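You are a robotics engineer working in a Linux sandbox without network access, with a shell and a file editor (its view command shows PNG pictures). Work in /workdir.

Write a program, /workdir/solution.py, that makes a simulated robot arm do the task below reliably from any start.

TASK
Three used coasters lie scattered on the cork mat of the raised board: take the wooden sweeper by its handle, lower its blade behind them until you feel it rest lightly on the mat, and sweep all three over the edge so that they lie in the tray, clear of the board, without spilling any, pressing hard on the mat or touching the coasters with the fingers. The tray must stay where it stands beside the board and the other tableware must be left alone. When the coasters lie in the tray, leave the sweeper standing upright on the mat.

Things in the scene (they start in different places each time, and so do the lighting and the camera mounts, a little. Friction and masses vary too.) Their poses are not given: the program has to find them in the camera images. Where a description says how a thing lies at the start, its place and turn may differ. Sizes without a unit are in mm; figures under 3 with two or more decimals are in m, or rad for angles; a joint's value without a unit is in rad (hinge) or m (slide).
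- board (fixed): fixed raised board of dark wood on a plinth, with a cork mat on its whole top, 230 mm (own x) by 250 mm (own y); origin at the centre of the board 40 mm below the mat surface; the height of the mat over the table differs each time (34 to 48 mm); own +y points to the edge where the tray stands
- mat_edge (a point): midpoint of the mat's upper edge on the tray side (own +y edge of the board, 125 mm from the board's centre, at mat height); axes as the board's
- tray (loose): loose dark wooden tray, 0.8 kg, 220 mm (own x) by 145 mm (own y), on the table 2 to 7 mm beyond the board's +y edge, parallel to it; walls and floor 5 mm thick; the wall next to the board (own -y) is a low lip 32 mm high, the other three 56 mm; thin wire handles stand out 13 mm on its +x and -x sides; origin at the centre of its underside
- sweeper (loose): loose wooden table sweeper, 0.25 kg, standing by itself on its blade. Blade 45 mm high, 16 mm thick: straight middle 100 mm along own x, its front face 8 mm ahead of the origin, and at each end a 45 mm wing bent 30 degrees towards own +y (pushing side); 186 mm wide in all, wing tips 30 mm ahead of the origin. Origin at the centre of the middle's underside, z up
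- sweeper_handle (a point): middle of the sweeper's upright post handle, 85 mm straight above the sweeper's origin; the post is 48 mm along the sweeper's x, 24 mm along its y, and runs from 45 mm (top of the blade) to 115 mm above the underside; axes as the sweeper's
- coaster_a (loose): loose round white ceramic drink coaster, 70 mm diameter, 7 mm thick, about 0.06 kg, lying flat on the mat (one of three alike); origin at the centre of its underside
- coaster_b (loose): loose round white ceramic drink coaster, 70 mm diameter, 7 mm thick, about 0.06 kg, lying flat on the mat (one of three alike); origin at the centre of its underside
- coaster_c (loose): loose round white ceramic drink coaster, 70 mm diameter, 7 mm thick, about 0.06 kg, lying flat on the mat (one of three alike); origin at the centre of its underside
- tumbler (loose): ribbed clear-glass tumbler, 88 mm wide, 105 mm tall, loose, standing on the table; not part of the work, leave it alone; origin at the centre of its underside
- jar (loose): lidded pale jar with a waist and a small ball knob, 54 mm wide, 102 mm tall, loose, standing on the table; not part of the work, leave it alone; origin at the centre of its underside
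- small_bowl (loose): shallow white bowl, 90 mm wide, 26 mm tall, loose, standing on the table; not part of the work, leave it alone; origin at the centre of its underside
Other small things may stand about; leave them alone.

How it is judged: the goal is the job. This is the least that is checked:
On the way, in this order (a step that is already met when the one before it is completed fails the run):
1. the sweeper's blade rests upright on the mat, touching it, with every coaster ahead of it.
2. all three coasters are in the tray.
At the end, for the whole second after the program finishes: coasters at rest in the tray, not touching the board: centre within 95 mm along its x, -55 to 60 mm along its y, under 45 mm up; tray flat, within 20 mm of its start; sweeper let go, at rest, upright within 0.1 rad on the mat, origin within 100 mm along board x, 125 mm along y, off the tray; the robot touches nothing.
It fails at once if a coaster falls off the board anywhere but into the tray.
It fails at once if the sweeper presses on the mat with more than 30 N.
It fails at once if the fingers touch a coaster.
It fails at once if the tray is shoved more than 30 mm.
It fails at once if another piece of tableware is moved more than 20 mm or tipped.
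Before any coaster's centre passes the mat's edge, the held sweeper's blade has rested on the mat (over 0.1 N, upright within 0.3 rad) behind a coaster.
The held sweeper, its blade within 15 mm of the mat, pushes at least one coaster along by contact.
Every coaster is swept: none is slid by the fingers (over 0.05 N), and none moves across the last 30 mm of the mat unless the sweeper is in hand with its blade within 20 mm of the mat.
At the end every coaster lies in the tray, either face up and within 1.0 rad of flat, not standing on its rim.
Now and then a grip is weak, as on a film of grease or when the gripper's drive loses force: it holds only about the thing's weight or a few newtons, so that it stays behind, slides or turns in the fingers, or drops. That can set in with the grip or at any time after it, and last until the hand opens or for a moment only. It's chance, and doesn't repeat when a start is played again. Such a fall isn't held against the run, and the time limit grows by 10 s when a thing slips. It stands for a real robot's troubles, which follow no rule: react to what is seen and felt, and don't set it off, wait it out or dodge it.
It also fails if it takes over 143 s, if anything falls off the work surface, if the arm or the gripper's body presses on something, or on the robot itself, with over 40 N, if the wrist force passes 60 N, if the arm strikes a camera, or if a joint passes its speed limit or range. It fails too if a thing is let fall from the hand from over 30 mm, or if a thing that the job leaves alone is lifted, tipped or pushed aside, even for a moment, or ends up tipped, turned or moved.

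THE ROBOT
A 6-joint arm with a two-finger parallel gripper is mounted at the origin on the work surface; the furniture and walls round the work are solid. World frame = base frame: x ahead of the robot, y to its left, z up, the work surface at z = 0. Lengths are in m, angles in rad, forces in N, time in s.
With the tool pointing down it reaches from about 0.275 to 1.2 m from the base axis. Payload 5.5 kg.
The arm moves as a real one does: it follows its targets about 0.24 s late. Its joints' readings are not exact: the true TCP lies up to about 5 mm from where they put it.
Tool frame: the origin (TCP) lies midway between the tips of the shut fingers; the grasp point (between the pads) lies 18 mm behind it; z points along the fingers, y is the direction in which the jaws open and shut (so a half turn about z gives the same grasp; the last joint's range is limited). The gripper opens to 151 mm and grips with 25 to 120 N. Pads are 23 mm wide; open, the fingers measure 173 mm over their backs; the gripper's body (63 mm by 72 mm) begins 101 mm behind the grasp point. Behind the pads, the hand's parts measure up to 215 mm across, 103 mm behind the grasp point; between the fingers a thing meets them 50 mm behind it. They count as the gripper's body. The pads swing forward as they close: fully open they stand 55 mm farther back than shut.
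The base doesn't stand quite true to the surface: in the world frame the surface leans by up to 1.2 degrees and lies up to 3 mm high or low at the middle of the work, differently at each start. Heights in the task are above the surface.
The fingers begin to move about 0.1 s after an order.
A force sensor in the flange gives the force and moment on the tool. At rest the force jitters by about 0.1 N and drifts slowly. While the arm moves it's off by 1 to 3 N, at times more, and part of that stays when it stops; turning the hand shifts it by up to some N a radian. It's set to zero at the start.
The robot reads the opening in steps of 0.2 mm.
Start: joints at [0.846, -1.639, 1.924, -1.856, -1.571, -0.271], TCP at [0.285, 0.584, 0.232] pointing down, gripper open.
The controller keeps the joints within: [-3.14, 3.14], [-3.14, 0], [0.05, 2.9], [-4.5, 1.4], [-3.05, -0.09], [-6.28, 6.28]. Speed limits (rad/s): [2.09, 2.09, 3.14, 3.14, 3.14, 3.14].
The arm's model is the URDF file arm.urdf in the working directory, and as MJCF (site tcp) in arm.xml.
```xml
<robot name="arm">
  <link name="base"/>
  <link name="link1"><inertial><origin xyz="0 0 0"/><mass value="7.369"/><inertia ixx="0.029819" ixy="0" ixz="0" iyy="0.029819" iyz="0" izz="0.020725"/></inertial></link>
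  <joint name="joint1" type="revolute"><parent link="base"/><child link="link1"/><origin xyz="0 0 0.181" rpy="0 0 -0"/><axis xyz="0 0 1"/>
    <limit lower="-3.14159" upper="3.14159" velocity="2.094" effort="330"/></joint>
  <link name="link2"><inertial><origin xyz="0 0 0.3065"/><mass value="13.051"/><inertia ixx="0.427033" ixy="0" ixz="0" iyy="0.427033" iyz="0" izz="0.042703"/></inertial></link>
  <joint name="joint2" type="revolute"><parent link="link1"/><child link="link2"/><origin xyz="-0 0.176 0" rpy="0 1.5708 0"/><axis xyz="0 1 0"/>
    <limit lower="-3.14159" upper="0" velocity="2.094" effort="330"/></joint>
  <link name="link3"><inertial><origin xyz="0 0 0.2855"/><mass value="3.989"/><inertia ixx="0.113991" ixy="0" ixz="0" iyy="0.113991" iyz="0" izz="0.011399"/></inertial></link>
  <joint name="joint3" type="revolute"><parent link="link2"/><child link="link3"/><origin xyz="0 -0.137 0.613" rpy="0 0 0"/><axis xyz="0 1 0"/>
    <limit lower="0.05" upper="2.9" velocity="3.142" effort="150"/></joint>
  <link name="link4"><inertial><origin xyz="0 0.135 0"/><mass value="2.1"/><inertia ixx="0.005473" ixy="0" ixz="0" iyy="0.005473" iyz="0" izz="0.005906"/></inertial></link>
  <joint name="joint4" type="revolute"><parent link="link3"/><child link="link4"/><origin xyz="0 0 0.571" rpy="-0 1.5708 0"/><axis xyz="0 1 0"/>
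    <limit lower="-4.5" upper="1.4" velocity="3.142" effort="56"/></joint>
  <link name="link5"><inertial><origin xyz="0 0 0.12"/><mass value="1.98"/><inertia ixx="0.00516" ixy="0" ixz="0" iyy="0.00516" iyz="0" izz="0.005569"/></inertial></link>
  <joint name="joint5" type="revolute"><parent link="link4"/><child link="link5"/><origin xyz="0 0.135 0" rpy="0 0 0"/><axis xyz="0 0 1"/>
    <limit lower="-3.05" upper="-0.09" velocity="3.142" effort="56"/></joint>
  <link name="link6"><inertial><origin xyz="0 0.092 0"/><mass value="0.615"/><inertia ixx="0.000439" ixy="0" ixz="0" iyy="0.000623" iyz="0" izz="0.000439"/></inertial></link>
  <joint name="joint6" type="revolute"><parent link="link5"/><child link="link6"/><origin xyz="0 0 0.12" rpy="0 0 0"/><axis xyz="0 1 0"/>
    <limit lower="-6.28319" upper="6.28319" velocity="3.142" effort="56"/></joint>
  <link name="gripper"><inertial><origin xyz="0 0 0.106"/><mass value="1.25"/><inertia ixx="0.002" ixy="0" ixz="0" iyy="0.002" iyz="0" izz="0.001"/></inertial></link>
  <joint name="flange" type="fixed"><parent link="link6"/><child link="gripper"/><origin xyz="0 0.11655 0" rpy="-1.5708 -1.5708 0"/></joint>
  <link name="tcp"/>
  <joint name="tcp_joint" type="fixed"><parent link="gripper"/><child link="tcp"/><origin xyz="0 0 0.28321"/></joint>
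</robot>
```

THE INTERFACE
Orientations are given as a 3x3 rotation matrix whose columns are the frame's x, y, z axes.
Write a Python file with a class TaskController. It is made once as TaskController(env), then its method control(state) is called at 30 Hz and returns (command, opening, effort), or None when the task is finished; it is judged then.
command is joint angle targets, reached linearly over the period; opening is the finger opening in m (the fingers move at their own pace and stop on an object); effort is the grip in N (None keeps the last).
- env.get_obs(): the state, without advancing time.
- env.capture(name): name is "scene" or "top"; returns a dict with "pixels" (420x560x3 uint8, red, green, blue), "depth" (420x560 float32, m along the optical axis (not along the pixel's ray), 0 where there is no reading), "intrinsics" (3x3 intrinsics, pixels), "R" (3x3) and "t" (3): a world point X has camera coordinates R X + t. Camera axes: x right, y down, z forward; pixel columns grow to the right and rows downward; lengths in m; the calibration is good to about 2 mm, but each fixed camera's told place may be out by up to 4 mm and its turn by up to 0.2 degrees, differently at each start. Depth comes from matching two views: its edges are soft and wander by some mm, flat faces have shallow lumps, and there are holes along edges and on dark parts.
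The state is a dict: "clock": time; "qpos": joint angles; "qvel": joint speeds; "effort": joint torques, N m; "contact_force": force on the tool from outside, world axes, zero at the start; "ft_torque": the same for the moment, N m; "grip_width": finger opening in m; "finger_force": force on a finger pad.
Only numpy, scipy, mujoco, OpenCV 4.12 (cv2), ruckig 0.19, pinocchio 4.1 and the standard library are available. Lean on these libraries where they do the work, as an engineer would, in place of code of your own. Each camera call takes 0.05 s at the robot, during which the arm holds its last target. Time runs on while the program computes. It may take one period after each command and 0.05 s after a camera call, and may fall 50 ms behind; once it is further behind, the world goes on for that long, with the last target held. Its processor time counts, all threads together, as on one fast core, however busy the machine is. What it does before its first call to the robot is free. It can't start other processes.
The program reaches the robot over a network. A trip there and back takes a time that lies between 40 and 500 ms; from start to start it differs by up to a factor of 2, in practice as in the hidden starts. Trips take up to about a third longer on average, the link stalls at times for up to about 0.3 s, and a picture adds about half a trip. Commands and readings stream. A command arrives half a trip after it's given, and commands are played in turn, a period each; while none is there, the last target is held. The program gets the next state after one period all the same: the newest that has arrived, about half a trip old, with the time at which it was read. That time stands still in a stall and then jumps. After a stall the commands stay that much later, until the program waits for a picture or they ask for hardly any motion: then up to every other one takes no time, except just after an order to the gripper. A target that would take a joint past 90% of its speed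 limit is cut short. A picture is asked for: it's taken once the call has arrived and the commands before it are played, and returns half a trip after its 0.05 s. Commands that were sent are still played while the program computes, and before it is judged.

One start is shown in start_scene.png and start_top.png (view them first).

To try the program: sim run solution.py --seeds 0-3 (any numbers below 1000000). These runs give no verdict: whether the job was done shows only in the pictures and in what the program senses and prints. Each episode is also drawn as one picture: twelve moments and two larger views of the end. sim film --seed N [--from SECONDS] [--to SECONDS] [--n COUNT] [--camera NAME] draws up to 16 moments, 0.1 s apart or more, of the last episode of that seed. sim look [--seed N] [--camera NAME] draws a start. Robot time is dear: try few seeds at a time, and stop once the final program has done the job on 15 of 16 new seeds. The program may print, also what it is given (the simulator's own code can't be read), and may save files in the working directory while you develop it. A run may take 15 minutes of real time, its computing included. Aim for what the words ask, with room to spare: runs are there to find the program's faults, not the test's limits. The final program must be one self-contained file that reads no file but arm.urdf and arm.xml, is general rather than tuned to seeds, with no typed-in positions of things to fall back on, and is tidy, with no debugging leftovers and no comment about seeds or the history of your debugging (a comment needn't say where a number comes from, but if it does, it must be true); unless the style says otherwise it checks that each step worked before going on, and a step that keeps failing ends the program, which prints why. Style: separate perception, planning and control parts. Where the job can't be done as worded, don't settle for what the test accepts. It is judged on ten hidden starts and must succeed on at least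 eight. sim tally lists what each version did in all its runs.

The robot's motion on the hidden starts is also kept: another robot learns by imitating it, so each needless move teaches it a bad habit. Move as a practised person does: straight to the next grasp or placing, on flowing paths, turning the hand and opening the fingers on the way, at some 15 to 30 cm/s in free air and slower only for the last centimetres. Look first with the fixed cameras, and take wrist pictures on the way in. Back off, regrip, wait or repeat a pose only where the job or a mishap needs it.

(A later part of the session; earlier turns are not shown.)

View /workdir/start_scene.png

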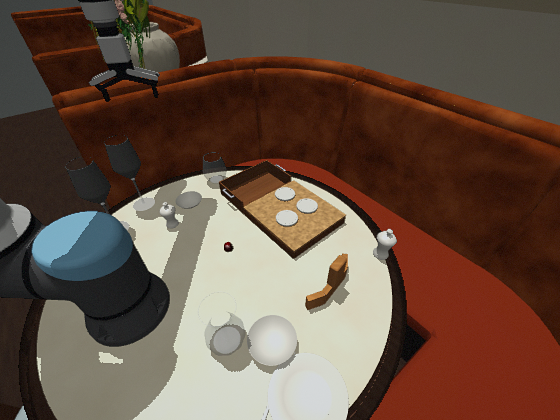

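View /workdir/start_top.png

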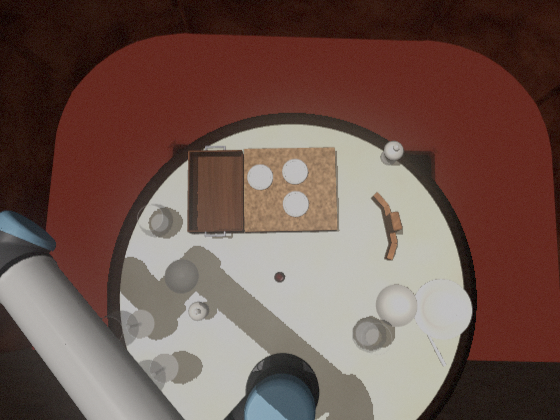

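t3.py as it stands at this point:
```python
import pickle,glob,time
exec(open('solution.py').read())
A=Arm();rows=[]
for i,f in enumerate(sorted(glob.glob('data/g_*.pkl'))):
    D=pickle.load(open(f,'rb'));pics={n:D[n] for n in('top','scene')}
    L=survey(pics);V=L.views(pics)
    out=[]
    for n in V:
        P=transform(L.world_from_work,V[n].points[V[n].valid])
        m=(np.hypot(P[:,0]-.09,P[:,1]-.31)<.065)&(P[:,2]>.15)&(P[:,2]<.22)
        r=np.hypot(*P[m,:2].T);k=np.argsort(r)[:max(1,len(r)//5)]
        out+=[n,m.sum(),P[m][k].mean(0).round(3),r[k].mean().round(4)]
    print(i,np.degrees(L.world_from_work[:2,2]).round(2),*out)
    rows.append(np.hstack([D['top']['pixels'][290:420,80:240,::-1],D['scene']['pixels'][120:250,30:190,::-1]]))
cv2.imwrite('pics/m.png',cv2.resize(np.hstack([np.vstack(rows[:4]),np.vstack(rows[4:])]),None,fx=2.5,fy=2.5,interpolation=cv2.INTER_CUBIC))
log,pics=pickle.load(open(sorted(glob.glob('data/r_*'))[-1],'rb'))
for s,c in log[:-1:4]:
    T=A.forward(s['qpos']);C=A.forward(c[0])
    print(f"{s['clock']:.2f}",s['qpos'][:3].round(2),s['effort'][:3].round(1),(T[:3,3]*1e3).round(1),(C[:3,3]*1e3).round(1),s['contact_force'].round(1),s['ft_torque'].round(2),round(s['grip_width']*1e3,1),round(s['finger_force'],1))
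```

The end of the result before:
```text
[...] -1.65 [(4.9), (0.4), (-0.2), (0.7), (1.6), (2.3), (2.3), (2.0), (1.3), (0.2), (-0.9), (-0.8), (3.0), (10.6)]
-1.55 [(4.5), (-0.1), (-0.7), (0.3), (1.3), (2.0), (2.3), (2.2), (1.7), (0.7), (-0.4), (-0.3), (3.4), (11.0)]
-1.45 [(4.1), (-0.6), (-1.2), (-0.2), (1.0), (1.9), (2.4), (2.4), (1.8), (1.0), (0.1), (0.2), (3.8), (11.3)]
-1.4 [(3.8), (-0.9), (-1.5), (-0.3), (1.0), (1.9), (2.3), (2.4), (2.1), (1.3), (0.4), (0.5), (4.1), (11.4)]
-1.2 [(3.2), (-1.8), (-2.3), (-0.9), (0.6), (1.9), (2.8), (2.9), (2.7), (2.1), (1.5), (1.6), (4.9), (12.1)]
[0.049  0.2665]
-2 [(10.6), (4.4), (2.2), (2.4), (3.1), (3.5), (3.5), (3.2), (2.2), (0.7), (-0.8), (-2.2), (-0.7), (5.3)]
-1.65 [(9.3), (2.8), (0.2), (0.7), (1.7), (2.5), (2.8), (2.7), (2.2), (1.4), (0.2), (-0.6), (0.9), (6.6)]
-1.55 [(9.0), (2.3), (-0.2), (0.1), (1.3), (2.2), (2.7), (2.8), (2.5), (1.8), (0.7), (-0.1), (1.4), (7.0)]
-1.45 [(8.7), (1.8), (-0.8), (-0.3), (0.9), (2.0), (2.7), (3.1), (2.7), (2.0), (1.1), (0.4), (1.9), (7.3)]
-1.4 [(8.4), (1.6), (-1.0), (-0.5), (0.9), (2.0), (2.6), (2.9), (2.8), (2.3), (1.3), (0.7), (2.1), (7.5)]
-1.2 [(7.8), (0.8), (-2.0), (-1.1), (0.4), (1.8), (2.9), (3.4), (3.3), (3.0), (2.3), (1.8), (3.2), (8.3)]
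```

```bash
cd /workdir; time sim run dev.py --seeds 7,0,5,2
```

```text
seed 7: ran (26.4 s, 0.53 s of it while the program computed)
  peaks (forces smoothed over 0.04 s; joint_speed as a share of its limit): {'wrist_N': 11.19, 'joint_speed': 0.26}
  printed:
    tilt 30.0 nb [0.042 0.267] base tilt [-0.59 -0.96] mat 0.0342
    held [-1.6 -1.8 -1.3] [-0.4 -0.5  0.2]
    [[0.045, 0.079]]
    touch 0.3
    held [ 0.7  6.3 -2.9] [ 0.6 -1.2  1.5]
    []
    tray (np.float64(0.009126), np.float64(0.010000000000000037))
    touch 0.3
    [ 0.005 -0.017  0.034] 0.0
    /workdir/data/r_1799218475.107.pkl end 23.95
seed 0: ran (23.3 s, 0.38 s of it while the program computed)
  peaks (forces smoothed over 0.04 s; joint_speed as a share of its limit): {'wrist_N': 12.63, 'joint_speed': 0.24}
  printed:
    tilt 30.0 nb [0.044 0.268] base tilt [ 0.12 -0.69] mat 0.0421
    held [-0.1 -1.2 -3.2] [ 0.3 -0.1 -0.3]
    [[0.034, 0.074]]
    touch 1.3
    held [ 0.2  5.3 -3.8] [ 1.2  0.4 -0.7]
    []
    tray (np.float64(0.008432), np.float64(0.015000000000000041))
    touch 0.6
    [ 0.    -0.019  0.042] 1.4901161193847656e-08
    /workdir/data/r_1799218474.672.pkl end 21.05
seed 5: ran (22.54 s, 0.47 s of it while the program computed)
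  peaks (forces smoothed over 0.04 s; joint_speed as a share of its limit): {'wrist_N': 11.8, 'joint_speed': 0.24}
  printed:
    tilt 30.0 nb [0.046 0.267] base tilt [ 0.09 -0.91] mat 0.0393
    held [-2.5 -1.  -4.1] [ 0.   0.6 -0.1]
    [[-0.009, 0.073], [-0.056, -0.003], [0.039, -0.002]]
    touch 1.8
    held [-1.4  4.5 -4.3] [ 0.1 -0.5 -0.1]
    []
    tray (np.float64(0.009792), np.float64(0.016000000000000042))
    touch 0.5
    [ 0.007 -0.019  0.039] 1.4901161193847656e-08
    /workdir/data/r_1799218471.152.pkl end 20.35
seed 2: ran (25.44 s, 0.45 s of it while the program computed)
  peaks (forces smoothed over 0.04 s; joint_speed as a share of its limit): {'wrist_N': 15.56, 'joint_speed': 0.24}
  printed:
    tilt 30.0 nb [0.042 0.273] base tilt [-0.27 -0.91] mat 0.0361
    held [-1.8 -1.2 -1.9] [-1.6  0.5 -0.4]
    [[0.043, 0.077]]
    touch 1.7
    held [-1.1  6.9 -2.6] [-0.1  0.2 -0.2]
    []
    tray (np.float64(0.008492), np.float64(0.015000000000000041))
    touch -0.4
    [ 0.001 -0.016  0.036] 0.0
    /workdir/data/r_1799218474.470.pkl end 22.99
seed 0 drawn, picture: /workdir/pics/film_17_0.png
seed 2 drawn, picture: /workdir/pics/film_17_2.png
seed 5 drawn, picture: /workdir/pics/film_17_5.png
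seed 7 drawn, picture: /workdir/pics/film_17_7.png
4 run

real	0m53.816s
user	0m0.033s
sys	0m0.016s
```

View /workdir/pics/film_17_7.png

```bash
cd /workdir; cat > show.py <<'E'
import pickle,glob,sys
exec(open('solution.py').read())
fs=sorted(glob.glob('data/r_*'))[-int(sys.argv[1]):];rows=[]
for f in fs:
    log,pics=pickle.load(open(f,'rb'));L=survey({n:c for n,s,c in pics[:2]});r=[]
    for n,s,c in pics[2:8]:
        ctr=View(c,L.camera_frames[n]).project(np.array([0,.04,.05]))
        r.append(cv2.getRectSubPix(c['pixels'][...,::-1].copy(),(190,150),tuple(map(float,ctr))))
    r+=[r[0]*0]*(4-len(r));rows.append(np.hstack(r[:4]))
cv2.imwrite('pics/m.png',cv2.resize(np.vstack(rows),None,fx=2.5,fy=2.5,interpolation=cv2.INTER_CUBIC))
E
python3 show.py 4; cat > tr.py <<'E'
import pickle,glob,sys
exec(open('solution.py').read())
log,pics=pickle.load(open(sys.argv[1],'rb'));L=survey({n:c for n,s,c in pics[:2]});A=Arm();A.world_from_work=L.world_from_work
print([(n,s['clock']) for n,s,c in pics])
for s,c in log[:-1:int(sys.argv[4])]:
  if float(sys.argv[2])<s['clock']<float(sys.argv[3]):
    T=A.forward(s['qpos']);C=A.forward(c[0])
    print(f"{s['clock']:.2f}",(T[:3,3]*1e3).round(1),(C[:3,3]*1e3).round(1),s['contact_force'].round(1),s['ft_torque'].round(2),round(s['grip_width']*1e3,1),round(s['finger_force'],1),c[1])
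E
python3 tr.py data/r_1799218474.470.pkl 6 24 3
```

View /workdir/pics/m.png

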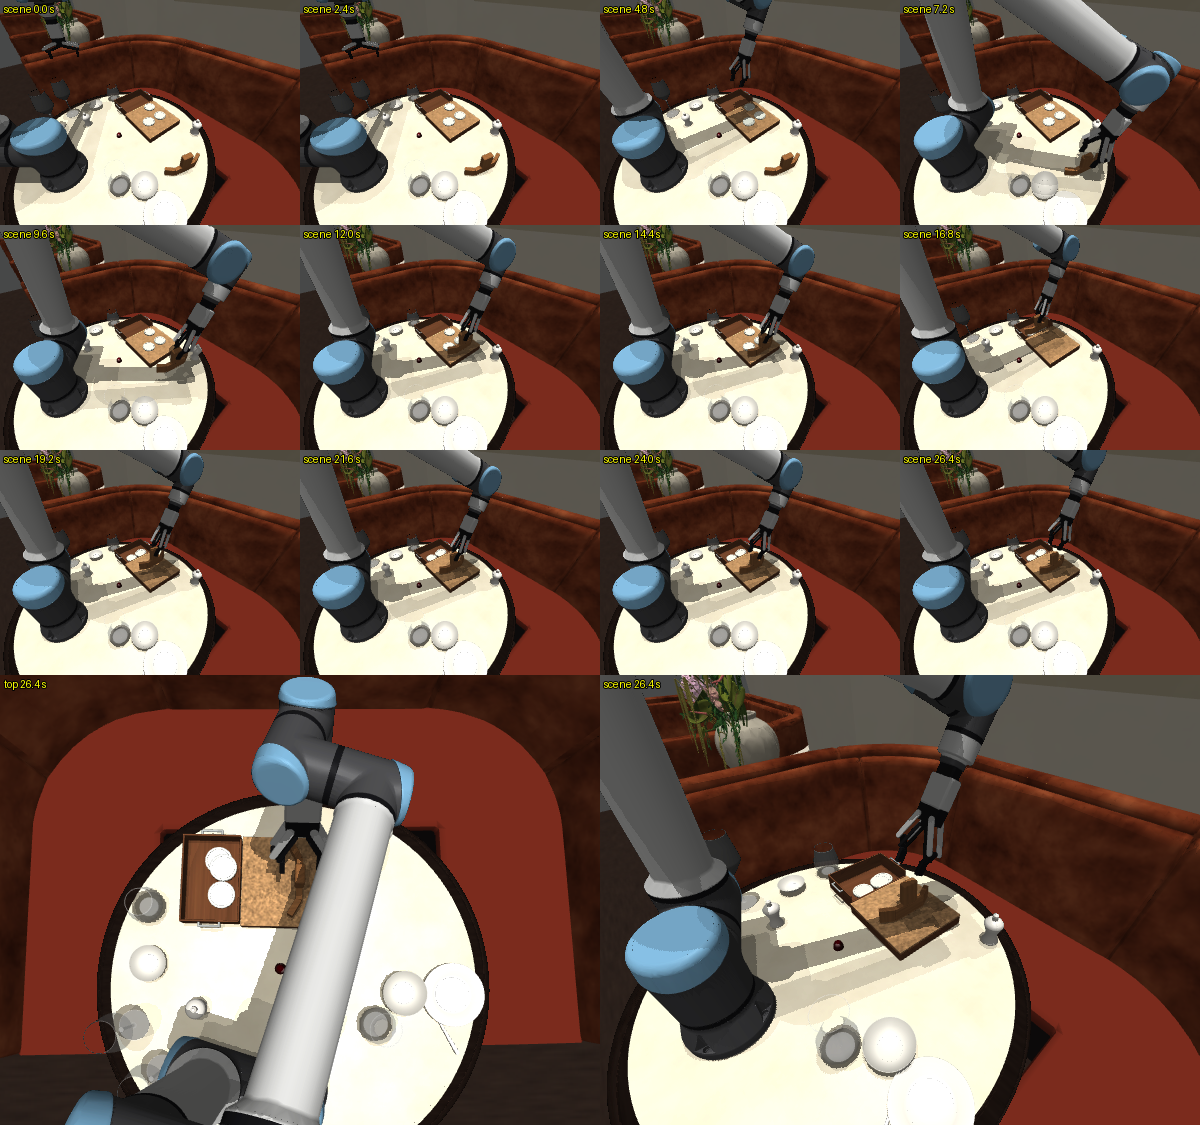

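```text
[('top', 0.5417), ('scene', 1.4083), ('scene', 10.7167), ('scene', 17.3417), ('top', 18.225), ('scene', 23.825)]
6.08 [  56.5 -126.9  185.7] [ -23.  -295.3  135.5] [-1.9 -0.7  1. ] [-0.14 -1.62 -0.05] 69.9 0.0 0.07
6.18 [  45.2 -154.6  184.6] [ -23.3 -295.9  117.1] [-1.4  0.1 -0.3] [-0.15 -1.61 -0.05] 69.9 0.0 0.07
6.29 [  32.7 -182.6  183.5] [ -23.3 -295.9  100.1] [-0.6 -1.4 -0.1] [-0.14 -1.59 -0.03] 69.9 0.0 0.07
6.38 [  21.7 -206.1  182.6] [ -23.3 -295.9   88.4] [-1.7 -0.9 -0.9] [-0.19 -1.57 -0.02] 69.9 0.0 0.07
6.44 [  14.8 -220.5  181.9] [ -23.3 -295.9   78.4] [-1.1 -0.9  0.6] [-0.2  -1.54 -0.02] 69.9 0.0 0.07
6.58 [   0.3 -250.6  177.4] [ -23.3 -295.9   71.2] [-1.  -2.1 -0.7] [-0.26 -1.45  0.04] 69.9 0.0 0.07
6.67 [  -7.9 -267.2  170.1] [ -23.3 -295.9   69.4] [-2.5 -2.8 -0.1] [-0.28 -1.43  0.05] 69.9 0.0 0.07
6.78 [ -15.3 -281.9  155.6] [ -23.3 -295.9   69.4] [-1.2 -2.3  0.1] [-0.28 -1.45  0.04] 69.9 0.0 0.07
6.88 [ -18.8 -288.7  141.3] [ -23.3 -295.9   69.4] [-1.2 -2.1  2. ] [-0.26 -1.51  0.02] 69.9 0.0 0.07
6.99 [ -21.2 -293.   121.9] [ -23.3 -295.9   69.4] [-1.5 -2.3  0.4] [-0.2  -1.59 -0.02] 69.9 0.0 0.0
7.09 [ -22.2 -294.6  106.9] [ -23.3 -295.9   69.4] [-1.6 -1.6 -0.1] [-0.18 -1.62 -0.04] 69.9 0.0 0.0
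7.19 [ -22.7 -295.4   94.1] [ -23.3 -295.9   69.4] [-1.2 -1.3  0.1] [-0.17 -1.62 -0.05] 69.9 0.0 0.0
7.29 [ -23.  -295.6   83.7] [ -23.3 -295.9   69.4] [-1.9 -1.9  0.1] [-0.16 -1.64 -0.04] 69.9 0.0 0.0
7.39 [ -23.2 -295.7   76.8] [ -23.3 -295.9   69.4] [-1.7 -0.9 -0.6] [-0.16 -1.64 -0.04] 69.9 0.0 0.0
7.49 [ -23.3 -295.8   73. ] [ -23.3 -295.9   69.4] [-1.7 -1.1 -0. ] [-0.16 -1.62 -0.05] 69.9 0.0 0.0
7.55 [ -23.3 -295.8   71.7] [ -23.3 -295.9   69.4] [-1.7 -1.6  0. ] [-0.16 -1.62 -0.05] 67.4 0.0 0.0
7.67 [ -23.3 -295.9   70.3] [ -23.3 -295.9   69.4] [-1.5 -1.8 -0.2] [-0.14 -1.6  -0.04] 47.7 0.0 0.0
7.78 [ -23.3 -295.9   69.8] [ -23.3 -295.9   69.4] [-2.2 -3.9  0.2] [-0.59 -1.55  0.2 ] 30.5 0.0 0.0
7.89 [ -23.1 -296.1   69.9] [ -23.3 -295.9   70.5] [-1.4 -1.6  5.5] [ 0.16 -0.62 -0.17] 22.4 59.0 0.0
7.99 [ -23.1 -296.2   69.9] [ -23.3 -295.9   76.9] [-1.6 -0.8  7.1] [ 0.42 -0.36 -0.27] 22.4 59.2 0.0
8.07 [ -23.1 -296.2   69.9] [ -23.3 -295.9   91.5] [-1.7 -0.7  7.9] [ 0.46 -0.26 -0.29] 22.4 59.2 0.0
8.15 [ -23.1 -296.2   69.9] [ -23.3 -295.9  111.1] [-1.1 -0.5  7.8] [ 0.47 -0.22 -0.3 ] 22.4 59.3 0.0
8.28 [ -23.1 -296.2   69.9] [ -23.1 -293.2  129.3] [-1.5 -0.9  7.9] [ 0.51 -0.18 -0.3 ] 22.4 59.3 0.0
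8.39 [ -23.1 -296.2   69.9] [ -22.2 -281.4  139. ] [-1.5 -0.6  7.9] [ 0.51 -0.17 -0.3 ] 22.4 59.3 0.0
8.44 [ -23.1 -296.2   69.9] [ -20.8 -262.4  140.5] [-1.5 -0.9  7.9] [ 0.5  -0.19 -0.3 ] 22.4 59.3 0.0
8.59 [ -23.3 -295.9   70.5] [ -19.3 -242.4  140.5] [-1.4 -1.7 -4.2] [-0.19 -2.14 -0.05] 22.4 59.6 0.0
8.69 [ -23.5 -295.6   74.2] [ -17.9 -222.5  140.5] [-1.6 -1.8 -4.7] [-0.19 -2.21 -0.07] 22.4 59.6 0.0
8.73 [ -23.5 -295.6   77.3] [ -16.4 -202.5  140.5] [-0.6 -1.4 -5.5] [-0.17 -2.16 -0.07] 22.4 59.6 0.0
8.89 [ -23.3 -295.7   94.9] [ -14.9 -182.6  140.5] [-1.5 -1.4 -3.9] [-0.22 -2.15 -0.03] 22.4 59.6 0.0
8.99 [ -23.  -294.5  109.6] [ -13.5 -162.7  140.5] [-2.7 -2.4 -1.8] [-0.37 -2.04  0.05] 22.4 59.6 0.0
9.08 [ -22.5 -289.8  121.9] [ -12.  -142.7  140.5] [-1.3 -2.8 -2.5] [-0.41 -1.95  0.08] 22.4 59.6 0.0
9.18 [ -21.5 -279.   131. ] [ -10.5 -122.8  140.5] [-1.1 -2.6 -3. ] [-0.35 -1.97  0.04] 22.4 59.6 0.0
9.23 [ -21.  -271.8  133.8] [  -9.1 -104.1  140.5] [-1.  -1.8 -2.8] [-0.3  -2.01  0.02] 22.4 59.6 0.0
9.38 [ -19.2 -247.6  138.1] [ -8.3 -92.1 140.5] [-1.6 -1.9 -2.1] [-0.24 -2.06 -0.03] 22.4 59.6 0.0
9.48 [ -17.6 -227.2  139.3] [ -7.9 -87.9 140.5] [-2.1 -1.4 -3.1] [-0.2  -2.08 -0.05] 22.4 59.6 0.0
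9.58 [ -16.1 -207.8  139.9] [ -7.9 -87.5 140.5] [-0.6 -1.8 -3.5] [-0.2  -2.09 -0.04] 22.4 59.6 0.0
9.62 [ -15.7 -201.2  140. ] [ -7.9 -87.5 140.5] [-1.9 -2.  -3.1] [-0.18 -2.09 -0.05] 22.4 59.6 0.0
9.79 [ -13.1 -166.6  140.2] [ -7.9 -87.5 140.5] [-1.7 -2.3 -2.9] [-0.18 -2.09 -0.05] 22.4 59.6 0.0
10.79 [ -8.  -87.6 140.3] [ -7.9 -87.5 139.6] [-1.5 -1.8 -2.8] [-0.16 -2.09 -0.06] 22.4 59.6 0.0
10.92 [ -8.  -87.5 140.3] [ -7.9 -87.5 133.3] [-1.4 -2.2 -2.8] [-0.17 -2.1  -0.05] 22.4 59.6 0.0
11.02 [ -8.  -87.5 140.3] [ -7.9 -87.5 123.4] [-1.6 -2.1 -2.9] [-0.17 -2.09 -0.06] 22.4 59.6 0.0
11.12 [ -8.  -87.4 140.3] [ -7.9 -87.5 113.9] [-1.4 -2.  -3. ] [-0.17 -2.09 -0.06] 22.4 59.6 0.0
11.21 [ -8.  -87.4 140.3] [ -7.9 -87.5 109.7] [-1.2 -2.3 -2.7] [-0.17 -2.1  -0.05] 22.4 59.6 0.0
11.31 [ -8.  -87.4 140.3] [ -7.9 -87.5 109.5] [-1.2 -2.2 -2.5] [-0.17 -2.09 -0.05] 22.4 59.6 0.0
11.41 [ -8.  -87.4 140.3] [ -7.9 -87.5 109.3] [-1.4 -2.  -2.6] [-0.16 -2.09 -0.06] 22.4 59.6 0.0
11.51 [ -7.9 -87.5 139.6] [ -7.9 -87.5 109.2] [-1.4 -2.  -2.2] [-0.15 -2.04 -0.05] 22.4 59.6 0.0
11.62 [ -7.8 -87.5 136.2] [ -7.9 -87.5 109. ] [-1.2 -0.9 -2.4] [-0.18 -2.03 -0.05] 22.4 59.6 0.0
11.72 [ -7.8 -87.5 130. ] [ -7.9 -87.5 108.9] [-0.7 -1.1 -1.6] [-0.18 -2.05 -0.05] 22.4 59.6 0.0
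11.81 [ -7.9 -87.5 123.1] [ -7.9 -87.5 108.7] [-0.8 -1.8 -2. ] [-0.2  -2.12 -0.05] 22.4 59.6 0.0
11.92 [ -8.  -87.4 116.4] [ -7.9 -87.5 108.6] [-1.5 -1.3 -2.3] [-0.19 -2.15 -0.05] 22.4 59.6 0.0
12.00 [ -8.1 -87.4 113.3] [ -7.9 -87.5 108.4] [-0.9 -1.5 -2.3] [-0.18 -2.13 -0.06] 22.4 59.6 0.0
12.09 [ -8.1 -87.4 111.3] [ -7.9 -87.5 108.3] [-1.2 -1.5 -2.8] [-0.18 -2.12 -0.05] 22.4 59.6 0.0
12.20 [ -8.  -87.4 110.1] [ -7.9 -87.5 108.1] [-1.4 -1.3 -2.7] [-0.18 -2.11 -0.05] 22.4 59.6 0.0
12.32 [ -8.  -87.4 109.4] [ -7.9 -87.5 108. ] [-1.4 -1.5 -2.5] [-0.18 -2.1  -0.05] 22.4 59.6 0.0
12.42 [ -8.  -87.4 109. ] [ -7.9 -87.5 107.8] [-1.  -1.4 -2.5] [-0.18 -2.1  -0.05] 22.4 59.6 0.0
12.52 [ -8.  -87.4 108.8] [ -7.9 -87.5 107.7] [-1.1 -1.6 -2.6] [-0.17 -2.09 -0.05] 22.4 59.6 0.0
12.56 [ -8.  -87.4 108.7] [ -7.9 -87.5 107.6] [-1.3 -1.4 -2.5] [-0.18 -2.09 -0.05] 22.4 59.6 0.0
12.71 [ -8.  -87.4 108.4] [ -7.9 -87.5 107.4] [-1.1 -1.8 -2.2] [-0.18 -2.1  -0.05] 22.4 59.6 0.0
12.81 [ -8.  -87.4 108.3] [ -7.9 -87.5 107.3] [-1.4 -1.6 -2.3] [-0.18 -2.1  -0.06] 22.4 59.6 0.0
12.89 [ -8.  -87.4 108.2] [ -7.9 -87.5 107.1] [-1.6 -1.  -2.1] [-0.18 -2.09 -0.05] 22.4 59.6 0.0
13.00 [ -8.  -87.4 108. ] [ -7.9 -87.5 107. ] [-1.  -1.9 -2.5] [-0.18 -2.1  -0.05] 22.4 59.6 0.0
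13.11 [ -8.  -87.4 107.8] [ -7.9 -87.5 106.8] [-1.  -1.8 -2.2] [-0.18 -2.1  -0.05] 22.4 59.6 0.0
13.20 [ -8.  -87.4 107.7] [ -7.9 -87.5 106.7] [-1.4 -1.4 -2.5] [-0.19 -2.1  -0.06] 22.4 59.6 0.0
13.28 [ -8.  -87.4 107.6] [ -7.9 -87.5 106.5] [-1.3 -1.3 -2. ] [-0.17 -2.09 -0.06] 22.4 59.6 0.0
13.36 [ -8.  -87.4 107.5] [ -7.9 -87.5 106.4] [-1.4 -1.8 -2.1] [-0.18 -2.09 -0.05] 22.4 59.6 0.0
13.47 [ -8.  -87.4 107.3] [ -7.9 -87.5 106.3] [-1.9 -1.6 -2. ] [-0.17 -1.98 -0.06] 22.4 59.6 0.0
13.62 [ -8.  -87.5 107.2] [ -7.9 -87.5 107.2] [-2.  -1.5 -0.1] [-0.09 -1.62 -0.04] 22.4 59.8 0.0
13.72 [ -8.  -87.5 107.1] [ -7.9 -87.5 107.2] [-2.1 -1.7  0.8] [-0.05 -1.36 -0.03] 22.4 60.0 0.0
13.76 [ -8.  -87.5 107. ] [ -7.9 -84.1 108.4] [-2.4 -1.7  1.3] [-0.04 -1.17 -0.02] 22.4 60.1 0.0
13.92 [ -8.  -87.6 106.9] [ -7.9 -69.2 108.7] [-3.3 -1.3  4.5] [ 0.13 -0.25 -0.02] 22.4 60.4 0.0
14.00 [ -8.  -87.6 106.9] [ -7.9 -41.8 108.7] [-3.9 -1.7  6.1] [ 0.22  0.22 -0.03] 22.4 60.6 0.0
14.07 [ -8.  -87.6 106.8] [ -7.9  -9.8 108.7] [-4.1 -1.3  7.9] [ 0.31  0.62 -0.05] 22.4 60.8 0.0
14.21 [ -8.  -87.7 106.8] [ -7.9  22.2 108.7] [-4.9 -1.3 10.2] [ 0.46  1.28 -0.05] 22.4 61.0 0.0
14.28 [ -8.  -87.6 106.9] [ -7.9  54.2 108.7] [-4.  -1.2  6.3] [ 0.28  0.36 -0.02] 22.4 60.5 0.0
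14.39 [ -8.  -87.4 107. ] [ -7.9  86.2 108.7] [-2.1 -2.5  1. ] [-0.31 -1.3   0.1 ] 22.4 60.0 0.0
14.48 [ -7.9 -85.7 107.4] [ -7.9 117.9 108.7] [-1.5 -2.6 -2.4] [-0.35 -2.07  0.04] 22.4 59.6 0.0
14.61 [ -7.9 -78.7 108. ] [ -7.9 143.  108.7] [-1.2 -3.  -2.7] [-0.49 -2.05  0.13] 22.4 59.6 0.0
14.71 [ -7.6 -65.1 108.2] [ -7.9 154.9 108.7] [-0.9 -2.  -3.3] [-0.88 -2.04  0.31] 22.2 59.7 0.0
14.80 [ -7.2 -45.6 108.4] [ -7.9 157.  108.7] [-2.5 -3.6 -3. ] [-0.59 -2.07  0.15] 22.2 60.2 0.0
14.91 [ -6.7 -16.9 108.4] [ -7.9 157.  108.7] [-2.7 -1.8 -2.4] [-0.19 -1.98 -0.03] 22.2 60.5 0.0
15.02 [ -6.4  15.1 108.4] [ -7.9 157.  109.7] [-2.3 -3.6 -2.7] [-0.53 -2.08  0.11] 22.2 61.0 0.0
15.11 [ -6.2  43.3 108.4] [ -7.9 157.  116.1] [-3.3 -2.1 -2.3] [-0.47 -2.05  0.08] 22.2 61.2 0.0
15.19 [ -6.1  69.4 108.4] [ -7.9 157.  130. ] [-1.4 -0.9 -3.8] [-0.43 -2.02  0.07] 22.2 61.6 0.0
15.32 [ -6.2 106.  108.4] [ -7.9 151.5 141.3] [-2.3 -0.1 -1.2] [ 0.02 -2.16 -0.18] 22.2 61.9 0.0
15.42 [ -6.7 128.4 108.4] [ -7.9 136.7 143.5] [-0.7  0.4 -2.4] [ 0.23 -2.13 -0.29] 22.2 62.1 0.0
15.49 [ -7.1 139.6 108.5] [ -7.9 113.8 143.3] [-1.7  0.3 -1.8] [ 0.1  -2.08 -0.22] 22.2 62.1 0.0
15.61 [ -7.6 149.5 108.5] [ -7.9  85.4 143.1] [-1.5 -0.7 -2.6] [-0.03 -2.11 -0.14] 22.2 62.1 0.0
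15.72 [ -7.9 153.7 109.4] [ -7.9  56.4 142.8] [-1.1 -1.7 -3.5] [-0.11 -2.15 -0.1 ] 22.2 62.1 0.0
15.80 [ -8.1 155.3 112.1] [ -7.9  27.8 142.6] [-1.4 -0.6 -3.7] [-0.14 -2.19 -0.08] 22.2 62.1 0.0
15.92 [ -8.1 155.8 120.9] [ -7.9   4.2 142.4] [-1.7  0.5 -3.1] [-0.1  -2.12 -0.11] 22.2 62.1 0.0
16.00 [ -7.9 154.  128.6] [ -7.9 -11.3 142.2] [-1.7 -0.7 -2.4] [ 0.02 -2.05 -0.17] 22.2 62.1 0.0
16.12 [ -7.6 144.7 136.5] [ -7.9 -18.6 142.2] [-1.8  0.7 -2.3] [ 0.08 -2.04 -0.19] 22.2 62.1 0.0
16.19 [ -7.5 133.9 139.2] [ -7.9 -20.  142.2] [-0.7  0.9 -2.4] [ 0.06 -2.05 -0.18] 22.2 62.1 0.0
16.30 [ -7.2 112.  141.3] [ -7.9 -20.  142.2] [-0.7  0.8 -1.9] [-0.03 -2.07 -0.14] 22.2 62.1 0.0
16.40 [ -6.9  87.4 142. ] [ -7.9 -20.  142.2] [-0.1 -0.8 -2.8] [-0.11 -2.08 -0.08] 22.2 62.1 0.0
16.49 [ -6.7  63.2 142.2] [ -7.9 -20.  141.9] [-1.1 -2.3 -3.1] [-0.22 -2.08 -0.04] 22.2 62.1 0.0
18.36 [ -8.  -19.9 142. ] [ -7.9 -20.  137.9] [-1.6 -1.  -3. ] [-0.18 -2.09 -0.05] 22.2 62.1 0.0
18.46 [ -8.  -19.9 142. ] [ -7.9 -20.  128.4] [-1.2 -1.  -3.2] [-0.18 -2.09 -0.05] 22.2 62.1 0.0
18.52 [ -8.  -19.9 142. ] [ -7.9 -20.  118.4] [-1.8 -0.6 -3.3] [-0.18 -2.09 -0.05] 22.2 62.1 0.0
18.63 [ -8.  -19.9 142. ] [ -7.9 -20.  110.8] [-1.2 -0.7 -3.4] [-0.18 -2.1  -0.05] 22.2 62.1 0.0
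18.73 [ -8.  -19.9 142. ] [ -7.9 -20.  109.2] [-1.3 -0.7 -3.4] [-0.19 -2.08 -0.06] 22.2 62.1 0.0
18.84 [ -8.  -19.9 142. ] [ -7.9 -20.  109.1] [-1.2 -0.8 -3.4] [-0.18 -2.09 -0.05] 22.2 62.1 0.0
18.96 [ -7.9 -19.9 141.6] [ -7.9 -20.  108.9] [-1.4 -0.3 -2.5] [-0.18 -2.05 -0.06] 22.2 62.1 0.0
18.97 [ -7.9 -19.9 141.5] [ -7.9 -20.  108.9] [-1.3 -0.2 -2.9] [-0.18 -2.07 -0.05] 22.2 62.1 0.0
19.15 [ -7.8 -20.  135. ] [ -7.9 -20.  108.8] [-1.3 -1.1 -1.7] [-0.18 -2.04 -0.05] 22.2 62.1 0.0
19.24 [ -7.8 -20.  128.5] [ -7.9 -20.  108.7] [-1.6 -1.9 -1.5] [-0.19 -2.08 -0.04] 22.2 62.1 0.0
19.36 [ -8.  -19.9 119.8] [ -7.9 -20.  108.5] [-1.3 -1.2 -3.6] [-0.19 -2.14 -0.05] 22.2 62.1 0.0
19.45 [ -8.1 -19.9 115.1] [ -7.9 -20.  108.4] [-1.  -0.9 -3.2] [-0.18 -2.13 -0.05] 22.2 62.1 0.0
19.53 [ -8.1 -19.9 112.5] [ -7.9 -20.  108.2] [-1.3 -1.3 -3. ] [-0.19 -2.11 -0.06] 22.2 62.1 0.0
19.65 [ -8.  -19.9 110.5] [ -7.9 -20.  108.1] [-1.7 -1.2 -2.7] [-0.2  -2.12 -0.06] 22.2 62.1 0.0
19.75 [ -8.  -19.9 109.6] [ -7.9 -20.  107.9] [-1.7 -1.4 -2.5] [-0.18 -2.1  -0.05] 22.2 62.1 0.0
19.82 [ -8.  -19.9 109.2] [ -7.9 -20.  107.8] [-1.5 -1.3 -2.3] [-0.18 -2.1  -0.06] 22.2 62.1 0.0
19.94 [ -8.  -19.9 108.9] [ -7.9 -20.  107.6] [-1.4 -0.7 -2.7] [-0.19 -2.1  -0.05] 22.2 62.1 0.0
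20.05 [ -8.  -19.9 108.6] [ -7.9 -20.  107.5] [-1.4 -1.5 -2.6] [-0.18 -2.09 -0.06] 22.2 62.1 0.0
20.16 [ -8.  -19.9 108.4] [ -7.9 -20.  107.3] [-1.6 -1.3 -2.8] [-0.18 -2.09 -0.06] 22.2 62.1 0.0
20.23 [ -8.  -19.9 108.3] [ -7.9 -20.  107.2] [-1.4 -0.8 -3.1] [-0.18 -2.09 -0.05] 22.2 62.1 0.0
20.32 [ -8.  -19.9 108.2] [ -7.9 -20.  107.1] [-1.6 -1.  -2.5] [-0.18 -2.09 -0.05] 22.2 62.1 0.0
20.45 [ -8.  -19.9 107.9] [ -7.9 -20.  106.9] [-1.7 -1.3 -2.9] [-0.18 -2.09 -0.06] 22.2 62.1 0.0
20.53 [ -8.  -19.9 107.8] [ -7.9 -20.  106.8] [-1.3 -1.2 -3.1] [-0.18 -2.09 -0.05] 22.2 62.1 0.0
20.66 [ -8.  -19.9 107.6] [ -7.9 -20.  106.6] [-1.4 -1.4 -3.1] [-0.18 -2.1  -0.06] 22.2 62.1 0.0
20.75 [ -8.  -19.9 107.5] [ -7.9 -20.  106.5] [-1.7 -1.2 -3. ] [-0.18 -2.1  -0.05] 22.2 62.1 0.0
20.84 [ -8.  -19.9 107.3] [ -7.9 -20.  106.3] [-1.5 -1.6 -3. ] [-0.18 -2.09 -0.05] 22.2 62.1 0.0
20.96 [ -8.  -19.9 107.2] [ -7.9 -20.  106.2] [-1.3 -1.6 -2.7] [-0.19 -2.09 -0.06] 22.2 62.1 0.0
21.03 [ -8.  -19.9 107.1] [ -7.9 -20.  106. ] [-1.4 -1.  -3.1] [-0.18 -2.09 -0.05] 22.2 62.1 0.0
21.14 [ -8.  -19.9 107. ] [ -7.9 -20.  105.9] [-1.4 -0.8 -3.2] [-0.18 -2.09 -0.06] 22.2 62.1 0.0
21.26 [ -8.  -19.9 106.8] [ -7.9 -20.  105.7] [-1.6 -1.2 -1.6] [-0.16 -1.87 -0.04] 22.2 62.3 0.0
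21.32 [ -8.  -20.  106.8] [ -7.9 -20.  106.8] [-1.9 -1.2 -0.1] [-0.11 -1.47 -0.03] 22.2 62.4 0.0
21.45 [ -8.  -20.  106.7] [ -7.9 -20.  106.8] [-2.9 -1.5  3.1] [ 0.01 -0.66 -0.01] 22.2 62.8 0.07
21.53 [ -8.  -20.1 106.7] [ -7.9 -20.  106.8] [-3.1 -1.1  5.4] [ 0.1  -0.08 -0.01] 22.2 63.0 0.07
21.62 [ -7.9 -20.1 106.6] [ -7.9 -20.  106.8] [-3.7 -0.8  7.6] [ 0.21  0.5  -0.01] 22.2 63.2 0.07
21.73 [ -7.9 -20.1 106.6] [ -7.9 -20.  106.8] [-4.3 -0.8 10.5] [ 0.34  1.3  -0.01] 22.2 63.6 0.07
21.85 [ -7.9 -20.2 106.5] [ -7.9 -20.  106.8] [-5.2 -1.2 14. ] [ 0.5   2.12 -0.03] 22.2 63.9 0.07
21.96 [ -7.9 -20.2 106.5] [ -7.9 -20.  106.8] [-5.2 -1.1 13.2] [ 0.49  2.03 -0.03] 22.2 64.0 0.07
22.06 [ -7.9 -20.1 106.4] [ -7.9 -20.  107.1] [-0.9 -1.5 -0.7] [-0.14 -1.63 -0.04] 28.7 0.0 0.07
22.15 [ -7.9 -20.  106.5] [ -7.9 -20.  111.1] [-1.4 -1.3 -0. ] [-0.13 -1.58 -0.05] 43.2 0.0 0.07
22.23 [ -7.9 -20.  106.6] [ -7.9 -20.  123.1] [-1.3 -1.4 -0. ] [-0.14 -1.57 -0.05] 56.4 0.0 0.07
22.34 [ -7.9 -20.  106.7] [ -7.9 -20.  141.8] [-1.  -1.5 -0.1] [-0.14 -1.58 -0.04] 69.9 0.0 0.07
22.44 [ -7.9 -20.  106.7] [ -7.9 -20.  161.6] [-1.4 -2.  -0.3] [-0.13 -1.58 -0.05] 69.9 0.0 0.07
22.55 [ -7.9 -20.  106.7] [ -7.9 -20.  177.5] [-1.2 -1.7 -0.5] [-0.14 -1.58 -0.05] 69.9 0.0 0.07
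22.63 [ -7.9 -20.  106.8] [ -7.9 -20.  185.2] [-1.6 -1.1 -0.2] [-0.13 -1.59 -0.04] 69.9 0.0 0.07
22.73 [ -8.  -20.  107.1] [ -7.9 -20.  186.8] [-1.6 -1.2 -0.1] [-0.14 -1.61 -0.05] 69.9 0.0 0.07
22.84 [ -8.1 -20.  109.8] [ -7.9 -20.  186.8] [-1.4 -1.3 -1.4] [-0.14 -1.65 -0.04] 69.9 0.0 0.07
22.95 [ -8.1 -19.9 117.5] [ -7.9 -20.  186.8] [-1.3 -1.  -2.2] [-0.13 -1.67 -0.05] 69.9 0.0 0.07
```

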